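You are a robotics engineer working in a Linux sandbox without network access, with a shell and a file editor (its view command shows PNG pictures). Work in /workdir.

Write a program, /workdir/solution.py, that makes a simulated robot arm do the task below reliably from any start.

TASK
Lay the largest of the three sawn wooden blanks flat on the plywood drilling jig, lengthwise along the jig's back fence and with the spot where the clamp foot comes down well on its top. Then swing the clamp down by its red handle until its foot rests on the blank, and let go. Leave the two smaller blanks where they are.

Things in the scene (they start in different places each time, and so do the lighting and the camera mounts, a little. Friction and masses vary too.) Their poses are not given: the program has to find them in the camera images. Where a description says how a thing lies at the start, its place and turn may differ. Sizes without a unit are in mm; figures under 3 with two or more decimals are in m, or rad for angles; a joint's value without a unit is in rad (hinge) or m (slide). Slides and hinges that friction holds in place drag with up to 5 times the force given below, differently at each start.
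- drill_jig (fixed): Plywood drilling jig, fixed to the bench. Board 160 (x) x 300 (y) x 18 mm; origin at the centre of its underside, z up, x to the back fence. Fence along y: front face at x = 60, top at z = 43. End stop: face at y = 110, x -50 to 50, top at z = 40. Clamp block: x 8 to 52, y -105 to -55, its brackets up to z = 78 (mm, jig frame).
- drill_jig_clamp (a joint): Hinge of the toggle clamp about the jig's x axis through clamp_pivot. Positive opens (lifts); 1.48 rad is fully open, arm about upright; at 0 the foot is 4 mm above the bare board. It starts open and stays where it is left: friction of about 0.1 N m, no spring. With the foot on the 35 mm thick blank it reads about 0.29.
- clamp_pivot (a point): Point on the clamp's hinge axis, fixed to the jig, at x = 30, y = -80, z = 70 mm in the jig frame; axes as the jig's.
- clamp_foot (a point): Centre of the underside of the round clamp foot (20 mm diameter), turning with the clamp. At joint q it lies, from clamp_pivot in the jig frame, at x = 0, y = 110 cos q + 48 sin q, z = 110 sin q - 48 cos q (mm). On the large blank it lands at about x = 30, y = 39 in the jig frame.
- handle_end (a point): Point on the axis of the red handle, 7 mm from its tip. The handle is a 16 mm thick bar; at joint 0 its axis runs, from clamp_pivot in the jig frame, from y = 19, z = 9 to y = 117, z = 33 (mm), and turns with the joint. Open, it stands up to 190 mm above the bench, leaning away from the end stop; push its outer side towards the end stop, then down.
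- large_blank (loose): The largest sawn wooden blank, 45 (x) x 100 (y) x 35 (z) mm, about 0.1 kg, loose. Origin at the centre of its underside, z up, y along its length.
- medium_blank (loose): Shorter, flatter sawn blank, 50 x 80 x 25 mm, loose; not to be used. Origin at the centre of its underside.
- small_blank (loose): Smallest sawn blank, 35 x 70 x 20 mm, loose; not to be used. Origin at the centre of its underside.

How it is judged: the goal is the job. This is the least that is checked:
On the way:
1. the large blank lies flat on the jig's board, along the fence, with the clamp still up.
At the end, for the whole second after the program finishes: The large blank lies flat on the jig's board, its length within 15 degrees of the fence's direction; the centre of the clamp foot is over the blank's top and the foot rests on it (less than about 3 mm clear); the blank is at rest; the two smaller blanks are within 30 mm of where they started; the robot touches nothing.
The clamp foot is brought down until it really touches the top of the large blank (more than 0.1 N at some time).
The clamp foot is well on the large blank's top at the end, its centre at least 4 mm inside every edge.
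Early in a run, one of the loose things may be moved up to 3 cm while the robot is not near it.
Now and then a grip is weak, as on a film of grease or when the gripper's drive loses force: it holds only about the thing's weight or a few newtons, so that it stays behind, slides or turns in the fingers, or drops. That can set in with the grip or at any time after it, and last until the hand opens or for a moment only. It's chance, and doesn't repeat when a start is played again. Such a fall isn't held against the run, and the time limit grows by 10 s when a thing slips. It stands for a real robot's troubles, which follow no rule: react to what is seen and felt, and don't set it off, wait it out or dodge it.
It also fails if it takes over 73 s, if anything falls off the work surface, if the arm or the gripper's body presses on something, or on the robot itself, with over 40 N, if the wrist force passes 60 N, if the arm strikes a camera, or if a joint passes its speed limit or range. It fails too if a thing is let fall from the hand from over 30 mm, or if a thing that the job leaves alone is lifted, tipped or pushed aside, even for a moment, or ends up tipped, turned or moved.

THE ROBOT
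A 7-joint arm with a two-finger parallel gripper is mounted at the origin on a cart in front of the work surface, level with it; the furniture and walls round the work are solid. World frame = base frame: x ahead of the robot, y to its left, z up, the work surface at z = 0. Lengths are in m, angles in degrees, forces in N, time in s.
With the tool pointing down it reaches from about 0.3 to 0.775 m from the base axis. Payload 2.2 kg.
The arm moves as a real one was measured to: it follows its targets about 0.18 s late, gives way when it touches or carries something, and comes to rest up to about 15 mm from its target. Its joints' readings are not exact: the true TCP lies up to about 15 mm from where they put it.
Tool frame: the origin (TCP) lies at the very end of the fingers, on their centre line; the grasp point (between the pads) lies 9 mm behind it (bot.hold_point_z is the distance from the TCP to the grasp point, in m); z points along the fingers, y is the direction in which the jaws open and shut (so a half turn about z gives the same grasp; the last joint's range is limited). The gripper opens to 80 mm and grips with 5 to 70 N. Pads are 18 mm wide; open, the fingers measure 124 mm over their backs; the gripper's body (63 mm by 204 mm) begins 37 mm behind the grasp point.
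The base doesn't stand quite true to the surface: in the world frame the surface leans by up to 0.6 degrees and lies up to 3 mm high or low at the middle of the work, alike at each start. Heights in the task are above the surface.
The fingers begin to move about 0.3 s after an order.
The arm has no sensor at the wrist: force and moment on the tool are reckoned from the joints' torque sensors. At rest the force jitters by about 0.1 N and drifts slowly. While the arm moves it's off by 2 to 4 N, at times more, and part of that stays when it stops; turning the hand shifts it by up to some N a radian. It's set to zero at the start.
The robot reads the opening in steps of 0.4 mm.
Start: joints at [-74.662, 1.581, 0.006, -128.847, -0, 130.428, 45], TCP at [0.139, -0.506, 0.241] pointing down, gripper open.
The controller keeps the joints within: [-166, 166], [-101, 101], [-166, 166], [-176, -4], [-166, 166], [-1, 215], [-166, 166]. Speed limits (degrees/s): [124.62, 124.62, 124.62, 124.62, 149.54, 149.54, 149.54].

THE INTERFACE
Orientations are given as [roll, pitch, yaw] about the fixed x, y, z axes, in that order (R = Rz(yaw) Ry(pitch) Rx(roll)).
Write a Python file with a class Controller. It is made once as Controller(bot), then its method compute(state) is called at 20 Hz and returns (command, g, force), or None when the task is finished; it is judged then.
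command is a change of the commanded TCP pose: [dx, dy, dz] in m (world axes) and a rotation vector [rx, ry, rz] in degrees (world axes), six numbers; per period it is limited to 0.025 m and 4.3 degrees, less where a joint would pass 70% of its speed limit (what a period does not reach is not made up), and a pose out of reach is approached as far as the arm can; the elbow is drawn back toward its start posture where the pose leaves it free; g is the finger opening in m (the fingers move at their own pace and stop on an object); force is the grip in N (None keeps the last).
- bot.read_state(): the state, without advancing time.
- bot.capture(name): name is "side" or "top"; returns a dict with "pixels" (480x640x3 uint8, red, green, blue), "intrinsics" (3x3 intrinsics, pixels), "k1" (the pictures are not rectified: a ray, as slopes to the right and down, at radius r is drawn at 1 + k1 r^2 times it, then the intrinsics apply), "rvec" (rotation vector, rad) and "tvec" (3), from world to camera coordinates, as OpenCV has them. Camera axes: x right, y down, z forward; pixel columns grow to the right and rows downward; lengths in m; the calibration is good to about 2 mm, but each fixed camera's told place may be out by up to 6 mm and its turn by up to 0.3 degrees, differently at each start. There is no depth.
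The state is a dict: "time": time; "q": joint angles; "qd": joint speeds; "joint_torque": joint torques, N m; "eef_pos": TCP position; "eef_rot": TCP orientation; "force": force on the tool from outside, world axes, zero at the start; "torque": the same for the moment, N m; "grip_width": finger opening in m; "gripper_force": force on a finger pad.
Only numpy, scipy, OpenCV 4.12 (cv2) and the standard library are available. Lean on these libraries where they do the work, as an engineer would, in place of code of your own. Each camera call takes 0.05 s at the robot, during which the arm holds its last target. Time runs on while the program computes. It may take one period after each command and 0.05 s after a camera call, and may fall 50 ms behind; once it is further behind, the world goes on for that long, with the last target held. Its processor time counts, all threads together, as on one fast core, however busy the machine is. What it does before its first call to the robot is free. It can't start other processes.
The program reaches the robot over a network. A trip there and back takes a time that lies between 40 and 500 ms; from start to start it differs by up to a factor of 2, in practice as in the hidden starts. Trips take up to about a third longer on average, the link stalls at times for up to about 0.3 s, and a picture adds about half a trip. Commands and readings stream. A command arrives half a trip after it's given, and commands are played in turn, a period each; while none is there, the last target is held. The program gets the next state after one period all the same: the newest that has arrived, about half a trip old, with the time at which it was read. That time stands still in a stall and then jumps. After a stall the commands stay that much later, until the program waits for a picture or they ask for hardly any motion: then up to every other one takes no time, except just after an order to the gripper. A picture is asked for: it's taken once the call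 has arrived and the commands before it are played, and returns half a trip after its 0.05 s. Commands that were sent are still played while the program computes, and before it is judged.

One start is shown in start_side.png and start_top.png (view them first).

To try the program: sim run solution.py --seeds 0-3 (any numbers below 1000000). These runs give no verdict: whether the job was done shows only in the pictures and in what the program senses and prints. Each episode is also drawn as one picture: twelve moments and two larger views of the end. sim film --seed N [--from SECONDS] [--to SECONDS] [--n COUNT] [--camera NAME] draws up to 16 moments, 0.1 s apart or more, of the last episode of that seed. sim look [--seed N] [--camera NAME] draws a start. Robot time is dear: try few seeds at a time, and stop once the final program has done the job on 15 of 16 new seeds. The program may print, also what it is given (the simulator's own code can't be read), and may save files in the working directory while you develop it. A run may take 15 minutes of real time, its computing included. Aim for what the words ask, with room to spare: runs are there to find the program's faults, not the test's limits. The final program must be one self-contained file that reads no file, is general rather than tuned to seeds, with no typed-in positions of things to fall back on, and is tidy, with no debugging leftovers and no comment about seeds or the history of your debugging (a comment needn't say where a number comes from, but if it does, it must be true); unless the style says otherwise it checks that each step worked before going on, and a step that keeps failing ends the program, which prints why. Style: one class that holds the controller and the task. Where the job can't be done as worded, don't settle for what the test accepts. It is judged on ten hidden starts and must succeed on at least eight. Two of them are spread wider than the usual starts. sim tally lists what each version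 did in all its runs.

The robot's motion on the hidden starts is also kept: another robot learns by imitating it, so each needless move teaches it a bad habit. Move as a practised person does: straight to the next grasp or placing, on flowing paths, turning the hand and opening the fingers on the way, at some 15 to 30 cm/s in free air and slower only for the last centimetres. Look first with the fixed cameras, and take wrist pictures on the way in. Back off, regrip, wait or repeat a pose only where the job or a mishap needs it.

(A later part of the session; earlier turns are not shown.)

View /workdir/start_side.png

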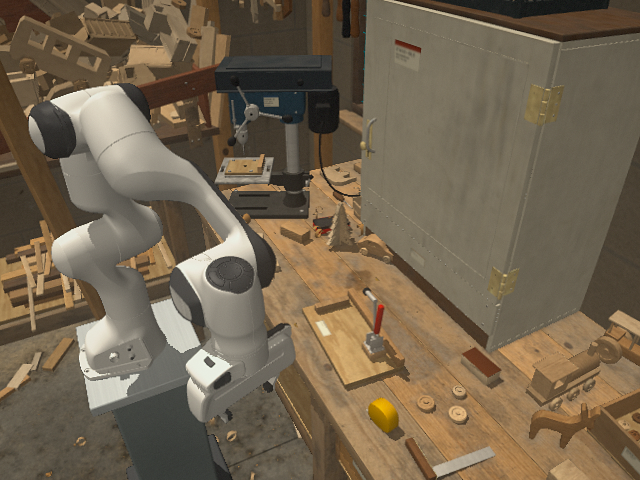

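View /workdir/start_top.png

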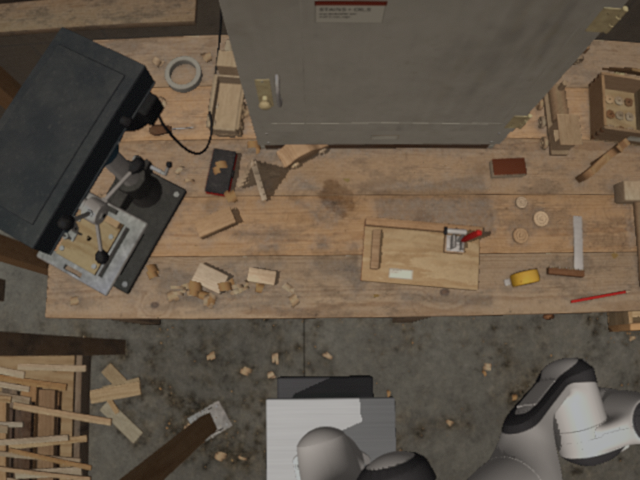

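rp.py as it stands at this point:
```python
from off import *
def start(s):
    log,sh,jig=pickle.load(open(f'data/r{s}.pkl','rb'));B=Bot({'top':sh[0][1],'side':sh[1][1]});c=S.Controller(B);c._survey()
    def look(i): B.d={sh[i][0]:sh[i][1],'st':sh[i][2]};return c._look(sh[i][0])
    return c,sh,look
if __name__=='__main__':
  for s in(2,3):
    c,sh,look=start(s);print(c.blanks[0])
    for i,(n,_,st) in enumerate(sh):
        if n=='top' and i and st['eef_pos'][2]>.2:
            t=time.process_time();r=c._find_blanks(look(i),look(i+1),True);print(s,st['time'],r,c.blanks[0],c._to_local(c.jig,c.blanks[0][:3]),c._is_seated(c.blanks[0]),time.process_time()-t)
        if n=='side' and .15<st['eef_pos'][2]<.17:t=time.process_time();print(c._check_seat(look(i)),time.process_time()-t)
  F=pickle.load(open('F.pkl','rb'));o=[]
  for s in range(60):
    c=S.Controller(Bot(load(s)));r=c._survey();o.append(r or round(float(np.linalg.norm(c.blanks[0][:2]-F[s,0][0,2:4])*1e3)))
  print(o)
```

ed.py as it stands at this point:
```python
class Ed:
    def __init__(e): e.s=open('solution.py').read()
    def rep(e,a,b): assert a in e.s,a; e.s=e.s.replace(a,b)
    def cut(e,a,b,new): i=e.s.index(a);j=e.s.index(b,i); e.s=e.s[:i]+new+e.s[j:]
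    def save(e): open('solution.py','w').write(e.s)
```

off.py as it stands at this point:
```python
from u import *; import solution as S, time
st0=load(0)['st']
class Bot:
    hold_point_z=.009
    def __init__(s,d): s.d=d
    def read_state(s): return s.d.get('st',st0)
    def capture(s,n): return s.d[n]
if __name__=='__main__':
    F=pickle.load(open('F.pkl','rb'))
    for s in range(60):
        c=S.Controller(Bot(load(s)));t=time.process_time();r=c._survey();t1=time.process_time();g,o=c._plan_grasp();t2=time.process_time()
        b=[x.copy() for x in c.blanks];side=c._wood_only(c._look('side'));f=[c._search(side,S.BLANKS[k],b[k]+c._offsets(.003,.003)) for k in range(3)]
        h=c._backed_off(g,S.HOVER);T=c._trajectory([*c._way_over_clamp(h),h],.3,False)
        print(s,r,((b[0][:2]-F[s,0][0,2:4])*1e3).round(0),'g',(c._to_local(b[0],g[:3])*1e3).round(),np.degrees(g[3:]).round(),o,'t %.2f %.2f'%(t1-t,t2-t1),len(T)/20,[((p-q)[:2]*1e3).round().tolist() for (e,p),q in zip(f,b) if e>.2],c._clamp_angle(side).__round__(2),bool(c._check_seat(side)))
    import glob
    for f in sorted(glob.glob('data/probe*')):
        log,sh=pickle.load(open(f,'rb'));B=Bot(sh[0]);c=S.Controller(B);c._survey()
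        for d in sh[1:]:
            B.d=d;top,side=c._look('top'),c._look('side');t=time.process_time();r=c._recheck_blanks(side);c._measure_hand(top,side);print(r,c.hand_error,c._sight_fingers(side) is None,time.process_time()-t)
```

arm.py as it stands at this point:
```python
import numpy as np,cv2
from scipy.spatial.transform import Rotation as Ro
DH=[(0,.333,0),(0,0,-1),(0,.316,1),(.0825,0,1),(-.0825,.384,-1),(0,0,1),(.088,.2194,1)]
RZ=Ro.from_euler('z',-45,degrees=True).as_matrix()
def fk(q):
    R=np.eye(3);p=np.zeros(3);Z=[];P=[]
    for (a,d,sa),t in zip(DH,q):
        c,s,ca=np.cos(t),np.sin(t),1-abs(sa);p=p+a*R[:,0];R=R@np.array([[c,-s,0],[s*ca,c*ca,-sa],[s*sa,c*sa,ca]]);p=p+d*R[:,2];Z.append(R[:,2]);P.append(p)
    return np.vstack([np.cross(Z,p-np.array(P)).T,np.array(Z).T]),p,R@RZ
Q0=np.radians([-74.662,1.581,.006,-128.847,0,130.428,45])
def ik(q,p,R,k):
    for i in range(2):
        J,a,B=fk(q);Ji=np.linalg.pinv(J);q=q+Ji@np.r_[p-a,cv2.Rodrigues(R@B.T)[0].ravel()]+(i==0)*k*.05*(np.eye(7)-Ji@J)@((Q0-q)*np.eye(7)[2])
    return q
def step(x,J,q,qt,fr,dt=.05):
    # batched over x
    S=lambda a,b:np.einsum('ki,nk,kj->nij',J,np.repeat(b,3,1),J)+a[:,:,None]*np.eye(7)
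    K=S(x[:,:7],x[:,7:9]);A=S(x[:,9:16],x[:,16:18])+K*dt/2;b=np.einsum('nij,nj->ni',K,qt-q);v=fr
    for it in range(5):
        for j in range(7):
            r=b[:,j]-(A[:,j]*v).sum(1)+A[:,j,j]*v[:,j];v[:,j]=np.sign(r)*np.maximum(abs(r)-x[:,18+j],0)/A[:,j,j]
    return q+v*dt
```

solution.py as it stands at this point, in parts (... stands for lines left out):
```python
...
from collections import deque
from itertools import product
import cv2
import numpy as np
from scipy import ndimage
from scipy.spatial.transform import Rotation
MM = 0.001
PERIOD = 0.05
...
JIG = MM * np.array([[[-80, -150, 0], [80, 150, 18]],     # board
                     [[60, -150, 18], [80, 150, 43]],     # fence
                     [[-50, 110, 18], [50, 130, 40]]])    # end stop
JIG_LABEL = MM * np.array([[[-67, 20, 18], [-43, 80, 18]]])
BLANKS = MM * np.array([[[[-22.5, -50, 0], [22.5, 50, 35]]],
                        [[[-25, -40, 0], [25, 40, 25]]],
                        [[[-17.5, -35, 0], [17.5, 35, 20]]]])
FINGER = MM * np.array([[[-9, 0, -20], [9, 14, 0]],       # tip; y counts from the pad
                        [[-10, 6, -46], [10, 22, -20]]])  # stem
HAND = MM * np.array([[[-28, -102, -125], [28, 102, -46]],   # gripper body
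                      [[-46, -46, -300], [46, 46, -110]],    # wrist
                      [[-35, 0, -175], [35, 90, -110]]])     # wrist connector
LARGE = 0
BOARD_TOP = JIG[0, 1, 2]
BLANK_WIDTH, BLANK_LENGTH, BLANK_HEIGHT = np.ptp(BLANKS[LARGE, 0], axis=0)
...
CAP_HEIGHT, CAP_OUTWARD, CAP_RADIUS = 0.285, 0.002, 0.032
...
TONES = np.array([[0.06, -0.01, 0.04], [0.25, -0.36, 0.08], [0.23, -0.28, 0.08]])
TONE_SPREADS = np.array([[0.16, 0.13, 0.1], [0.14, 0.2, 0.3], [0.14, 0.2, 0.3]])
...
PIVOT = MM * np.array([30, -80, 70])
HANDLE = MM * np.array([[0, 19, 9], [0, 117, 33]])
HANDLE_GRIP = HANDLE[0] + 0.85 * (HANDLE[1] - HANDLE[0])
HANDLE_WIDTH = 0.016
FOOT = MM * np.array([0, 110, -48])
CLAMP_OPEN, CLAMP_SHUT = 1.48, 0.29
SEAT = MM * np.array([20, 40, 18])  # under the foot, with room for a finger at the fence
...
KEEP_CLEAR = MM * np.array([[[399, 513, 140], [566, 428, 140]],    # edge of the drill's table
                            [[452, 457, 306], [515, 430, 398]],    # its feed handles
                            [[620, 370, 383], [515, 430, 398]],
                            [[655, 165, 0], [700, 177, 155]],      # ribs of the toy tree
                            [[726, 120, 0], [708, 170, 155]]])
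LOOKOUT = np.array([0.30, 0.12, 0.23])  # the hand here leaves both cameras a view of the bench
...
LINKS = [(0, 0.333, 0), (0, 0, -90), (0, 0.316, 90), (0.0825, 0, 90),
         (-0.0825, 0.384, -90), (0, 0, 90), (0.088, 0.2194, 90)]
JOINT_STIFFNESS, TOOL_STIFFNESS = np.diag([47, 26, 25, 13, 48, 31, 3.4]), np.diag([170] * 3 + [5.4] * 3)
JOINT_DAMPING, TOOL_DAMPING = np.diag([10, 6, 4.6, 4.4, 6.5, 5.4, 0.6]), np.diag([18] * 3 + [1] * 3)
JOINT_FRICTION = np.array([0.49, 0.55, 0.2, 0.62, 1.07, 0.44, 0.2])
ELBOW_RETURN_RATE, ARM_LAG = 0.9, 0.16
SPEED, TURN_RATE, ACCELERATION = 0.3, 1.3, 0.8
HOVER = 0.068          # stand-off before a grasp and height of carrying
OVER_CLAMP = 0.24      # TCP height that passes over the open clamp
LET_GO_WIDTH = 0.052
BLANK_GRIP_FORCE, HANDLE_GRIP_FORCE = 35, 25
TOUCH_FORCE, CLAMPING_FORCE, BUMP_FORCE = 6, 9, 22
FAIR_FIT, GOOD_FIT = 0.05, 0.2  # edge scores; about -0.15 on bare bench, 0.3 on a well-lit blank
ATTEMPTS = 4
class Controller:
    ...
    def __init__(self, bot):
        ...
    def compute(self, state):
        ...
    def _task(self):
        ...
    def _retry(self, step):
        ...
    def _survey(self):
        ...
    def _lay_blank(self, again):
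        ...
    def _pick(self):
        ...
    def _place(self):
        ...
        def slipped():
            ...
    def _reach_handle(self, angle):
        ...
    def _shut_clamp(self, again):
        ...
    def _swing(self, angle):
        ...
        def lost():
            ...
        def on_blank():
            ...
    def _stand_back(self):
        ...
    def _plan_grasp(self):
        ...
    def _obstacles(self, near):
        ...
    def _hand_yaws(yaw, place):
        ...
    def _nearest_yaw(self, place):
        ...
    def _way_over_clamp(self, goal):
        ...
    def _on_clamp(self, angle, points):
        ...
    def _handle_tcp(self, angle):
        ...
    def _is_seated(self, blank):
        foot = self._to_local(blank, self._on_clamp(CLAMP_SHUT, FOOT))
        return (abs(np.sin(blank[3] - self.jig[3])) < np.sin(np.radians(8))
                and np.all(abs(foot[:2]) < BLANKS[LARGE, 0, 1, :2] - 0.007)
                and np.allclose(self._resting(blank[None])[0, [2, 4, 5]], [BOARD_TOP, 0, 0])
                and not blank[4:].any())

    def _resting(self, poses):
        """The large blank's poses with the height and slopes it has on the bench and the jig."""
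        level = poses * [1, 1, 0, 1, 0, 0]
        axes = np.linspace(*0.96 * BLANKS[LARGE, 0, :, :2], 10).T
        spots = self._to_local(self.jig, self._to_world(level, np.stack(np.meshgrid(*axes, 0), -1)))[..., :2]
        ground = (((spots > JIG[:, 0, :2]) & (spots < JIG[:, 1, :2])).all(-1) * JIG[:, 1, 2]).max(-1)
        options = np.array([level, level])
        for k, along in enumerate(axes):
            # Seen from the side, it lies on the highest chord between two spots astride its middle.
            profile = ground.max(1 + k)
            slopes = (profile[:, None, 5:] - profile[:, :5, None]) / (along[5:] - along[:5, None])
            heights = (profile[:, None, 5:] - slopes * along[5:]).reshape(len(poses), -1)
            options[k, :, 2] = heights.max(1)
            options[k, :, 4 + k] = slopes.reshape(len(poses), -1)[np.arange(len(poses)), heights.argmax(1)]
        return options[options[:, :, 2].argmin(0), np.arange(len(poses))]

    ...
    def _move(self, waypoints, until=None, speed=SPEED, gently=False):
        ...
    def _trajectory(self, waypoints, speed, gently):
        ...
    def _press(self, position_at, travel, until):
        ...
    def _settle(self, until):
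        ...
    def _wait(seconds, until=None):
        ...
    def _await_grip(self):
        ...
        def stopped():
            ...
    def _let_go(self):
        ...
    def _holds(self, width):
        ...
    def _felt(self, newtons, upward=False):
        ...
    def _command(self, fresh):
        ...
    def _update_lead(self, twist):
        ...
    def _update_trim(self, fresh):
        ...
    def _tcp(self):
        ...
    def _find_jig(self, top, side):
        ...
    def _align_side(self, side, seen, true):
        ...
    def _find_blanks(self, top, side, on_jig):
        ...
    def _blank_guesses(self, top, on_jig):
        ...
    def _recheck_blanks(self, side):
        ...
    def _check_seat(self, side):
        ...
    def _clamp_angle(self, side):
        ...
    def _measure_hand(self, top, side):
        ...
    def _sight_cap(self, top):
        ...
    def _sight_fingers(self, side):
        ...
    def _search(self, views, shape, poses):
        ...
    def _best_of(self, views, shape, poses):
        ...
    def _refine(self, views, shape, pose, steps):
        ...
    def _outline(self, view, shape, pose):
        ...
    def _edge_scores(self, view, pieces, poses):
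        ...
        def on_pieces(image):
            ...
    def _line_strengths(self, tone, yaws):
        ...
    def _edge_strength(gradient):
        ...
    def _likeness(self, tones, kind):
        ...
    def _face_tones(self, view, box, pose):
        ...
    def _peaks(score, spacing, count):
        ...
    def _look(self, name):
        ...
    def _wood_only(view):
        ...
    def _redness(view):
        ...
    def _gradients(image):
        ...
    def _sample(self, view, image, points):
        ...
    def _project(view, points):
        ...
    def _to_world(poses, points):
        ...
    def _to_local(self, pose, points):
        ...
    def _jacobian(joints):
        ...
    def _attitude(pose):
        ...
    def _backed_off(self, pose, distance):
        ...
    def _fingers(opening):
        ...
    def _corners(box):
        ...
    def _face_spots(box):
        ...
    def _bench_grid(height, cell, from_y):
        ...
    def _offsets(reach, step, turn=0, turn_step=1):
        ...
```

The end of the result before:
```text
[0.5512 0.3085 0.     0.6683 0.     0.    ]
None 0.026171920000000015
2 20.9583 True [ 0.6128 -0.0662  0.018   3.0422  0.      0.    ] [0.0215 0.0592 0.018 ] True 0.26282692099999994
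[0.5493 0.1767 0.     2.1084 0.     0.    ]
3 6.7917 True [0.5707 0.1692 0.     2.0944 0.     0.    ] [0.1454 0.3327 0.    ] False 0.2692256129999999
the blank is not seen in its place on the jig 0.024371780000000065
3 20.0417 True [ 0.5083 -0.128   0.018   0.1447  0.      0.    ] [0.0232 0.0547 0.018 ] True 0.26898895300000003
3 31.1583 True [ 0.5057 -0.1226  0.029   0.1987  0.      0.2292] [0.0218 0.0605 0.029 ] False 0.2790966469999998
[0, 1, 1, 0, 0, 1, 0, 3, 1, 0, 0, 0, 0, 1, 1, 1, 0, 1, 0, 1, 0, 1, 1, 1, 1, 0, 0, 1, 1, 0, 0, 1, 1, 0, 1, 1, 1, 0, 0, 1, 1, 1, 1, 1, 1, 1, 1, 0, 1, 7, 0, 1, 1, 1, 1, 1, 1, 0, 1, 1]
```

```bash
cd /workdir; cat >> rp.py <<'E'
def draw(c,v,p,h=35,k=0,txt=''):
    u=c._project(v,np.array(p[:3])+[0,0,.02]).astype(int)-h;z=490/2/h
    im=cv2.resize(np.clip((np.log(v['rgb'][u[1]:u[1]+2*h,u[0]:u[0]+2*h,::-1]+1.)-3.3)*115,0,255).astype('u1'),(490,490),interpolation=cv2.INTER_CUBIC)
    o=c._outline(v,S.BLANKS[k],p)
    for q in c._project(v,c._to_world(p,o)).reshape(-1,2): cv2.circle(im,((q-u+.5)*z).astype(int),1,(255,0,0),-1)
    cv2.putText(im,txt+' %.2f'%c._edge_scores(v,o,p[None])[0],(5,25),0,.8,(0,160,0),2);return im
E
OMP_NUM_THREADS=1 python3 -c "
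from rp import *
c,sh,look=start(1003);r=[np.vstack([draw(c,look(j),c.blanks[0]) for j in(0,1)])]
for i,(n,_,st) in enumerate(sh):
    if n=='top' and i and st['eef_pos'][2]>.2:
        c._find_blanks(look(i),look(i+1),True);r.append(np.vstack([draw(c,look(j),c.blanks[0]) for j in(i,i+1)]))
cv2.imwrite('m.png',np.hstack(r))"
```

View /workdir/m.png

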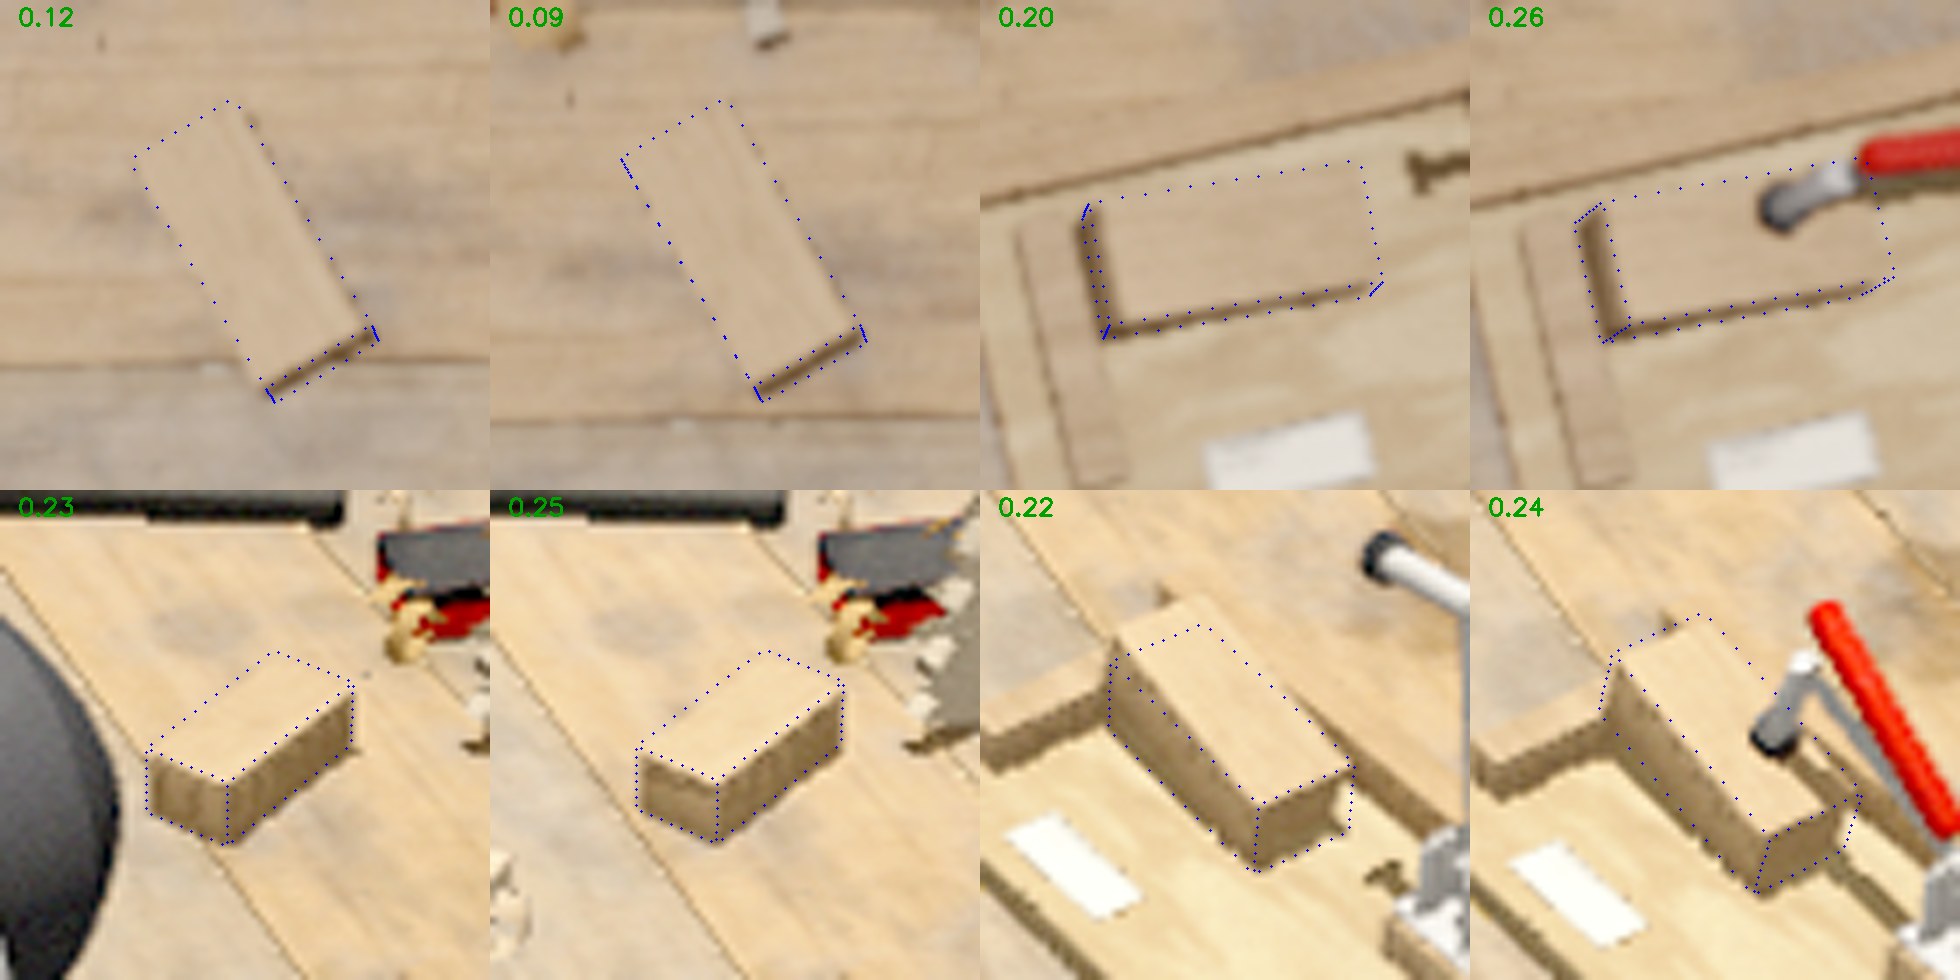

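```bash
cd /workdir; python3 - <<'E'
from ed import Ed
e=Ed()
e.rep('''                and np.allclose(self._resting(blank[None])[0, [2, 4, 5]], [BOARD_TOP, 0, 0])
                and not blank[4:].any())
''','''                and np.allclose(blank[[2, 4, 5]], [BOARD_TOP, 0, 0]))
''')
e.rep('''        """The large blank's poses with the height and slopes it has on the bench and the jig."""
''','''        """The large blank at rest at these places, both just clear of near edges and caught on them."""
        return np.hstack([self._laid_down(poses, margin) for margin in (-0.003, 0.006)]).reshape(-1, 6)

    def _laid_down(self, poses, margin):
        """The poses with the height and slopes that the bench and the jig give the large blank."""
''')
e.rep("np.linspace(*0.96 * BLANKS[LARGE, 0, :, :2], 10).T","np.outer(BLANKS[LARGE, 0, 1, :2] + margin, np.linspace(-1, 1, 10))")
e.save()
E
OMP_NUM_THREADS=1 python3 rp.py | head -8; cat > ms.py <<'E'
from off import *; from arm import *
X=np.load('armx.npy');rng=np.random.default_rng(0)
def run(s,ff=1,lag=4):
    c=S.Controller(Bot(load(s)));c._survey();c.trip=lag*.05;x=(X*np.exp(rng.normal(0,.12,25)))[None]
    if not ff: c._update_lead=lambda t:None
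    g,o=c._plan_grasp();h=c._backed_off(g,S.HOVER);out=[]
    def task():
        yield from c._move([*c._way_over_clamp(h),h]);yield from c._wait(.3)
        yield from c._move([c._backed_off(g,.04),g],gently=True);out.append(c._tcp()-g[:3]);yield from c._wait(1);out.append(c._tcp()-g[:3])
        p=np.r_[c._to_world(c.jig,S.SEAT+[0,0,.018]),c._nearest_yaw(c.jig),0]
        yield from c._move([h,c._backed_off(p,.05),p],gently=True);out.append(c._tcp()-p[:3]);yield from c._wait(.4);out.append(c._tcp()-p[:3])
    c.steps=task();q=Q0[None].copy();qt=Q0;fr=q*0;_,P,R=fk(Q0);Qu=[np.zeros(6)]*lag;t=0
    import io,contextlib
    while 1:
        J,p,B=fk(q[0]);t+=.05
        with contextlib.redirect_stdout(io.StringIO()): r=c.compute(dict(st0,time=t,q=np.degrees(q[0]),eef_pos=p,eef_rot=Ro.from_matrix(B).as_euler('xyz',degrees=True)))
        if r is None: break
        Qu.append(r[0]);u=Qu.pop(0);P=P+u[:3];R=Ro.from_rotvec(u[3:],degrees=True).as_matrix()@R;qt=ik(qt,P,R,1.);q=step(x,J,q,qt,fr)
    return np.ravel(out)*1e3
for ff in(0,1):
    print(np.array([run(s,ff) for s in range(8)]).round(1))
E
OMP_NUM_THREADS=1 python3 ms.py
```

```text
[0.5512 0.3085 0.     0.6683 0.     0.    ]
None 0.044378847000000055
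2 20.9583 True [ 0.6128 -0.0662  0.018   3.0422  0.      0.    ] [0.0215 0.0592 0.018 ] True 0.37484914300000005
[0.5493 0.1767 0.     2.1084 0.     0.    ]
3 6.7917 True [0.5707 0.1692 0.     2.0944 0.     0.    ] [0.1454 0.3327 0.    ] False 0.3835294570000001
the blank is not seen in its place on the jig 0.04366260600000005
3 20.0417 True [ 0.5057 -0.1233  0.029   0.1747  0.      0.1964] [0.0216 0.0598 0.029 ] False 0.39177763
3 31.1583 True [ 0.5057 -0.1233  0.029   0.1887  0.      0.1964] [0.0216 0.0598 0.029 ] False 0.37380922399999994
[[ -4.8  -7.3  16.1   0.1  -0.4   4.1  -5.5   2.6  14.5  -2.4   1.7   3.7]
 [ -3.7  -4.4  18.8   1.2   0.8   2.7  -6.6   6.3  17.3  -2.8   3.    5.7]
 [ -2.9  -4.2  15.6   1.3   1.3   1.9  -5.8   3.6  16.   -2.6   1.8   4.6]
 [ -4.3  -3.4  18.2   1.4   1.2   2.6   4.5   4.3  16.9   1.9   0.7   4.8]
 [ -4.2  -1.8  16.7   1.1   0.1   3.1  -3.8   6.5  15.6  -1.    2.6   4.5]
 [ -3.4  -4.1  18.    1.9   1.3   2.3  -7.5   5.7  16.9  -2.8   3.    5.1]
 [ -3.5  -3.4  17.2   1.5   0.5   2.2  -5.3   6.9  16.8  -2.3   2.8   5.5]
 [-10.6  -4.5  17.9   1.3  -0.    4.2   3.3   3.8  13.3   0.7   2.2   2.6]]
[[-2.3 -3.9 13.6 -0.2 -0.6  0.3  1.   1.5 16.5 -0.6 -0.   4.3]
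 [ 0.8  0.1 10.   0.4 -0.4 -0.1  0.   0.3 10.9 -0.4  0.7  0.1]
 [-0.3  0.5 11.4  0.   0.3 -0.4 -0.8  0.6 12.2 -0.9 -0.5  0.7]
 [ 0.8 -0.4 10.8  0.7 -0.  -0.9 -0.5  2.5 12.6 -0.8  1.8  1.1]
 [ 0.4 -0.  11.8  0.6  0.4  0.1 -2.2  1.9 13.6 -0.3  1.   1.9]
 [ 0.8  0.1 11.1  0.   0.2 -0.5 -0.5 -0.7 12.2 -0.7 -0.8  0.4]
 [ 0.6  0.8 10.6  0.4 -0.2  0.4  0.6  2.5 10.5 -0.4  0.2  0.3]
 [-3.7 -1.6 11.7 -0.3  0.1  0.4 -0.3  2.  12.3 -1.4  1.   1. ]]
```

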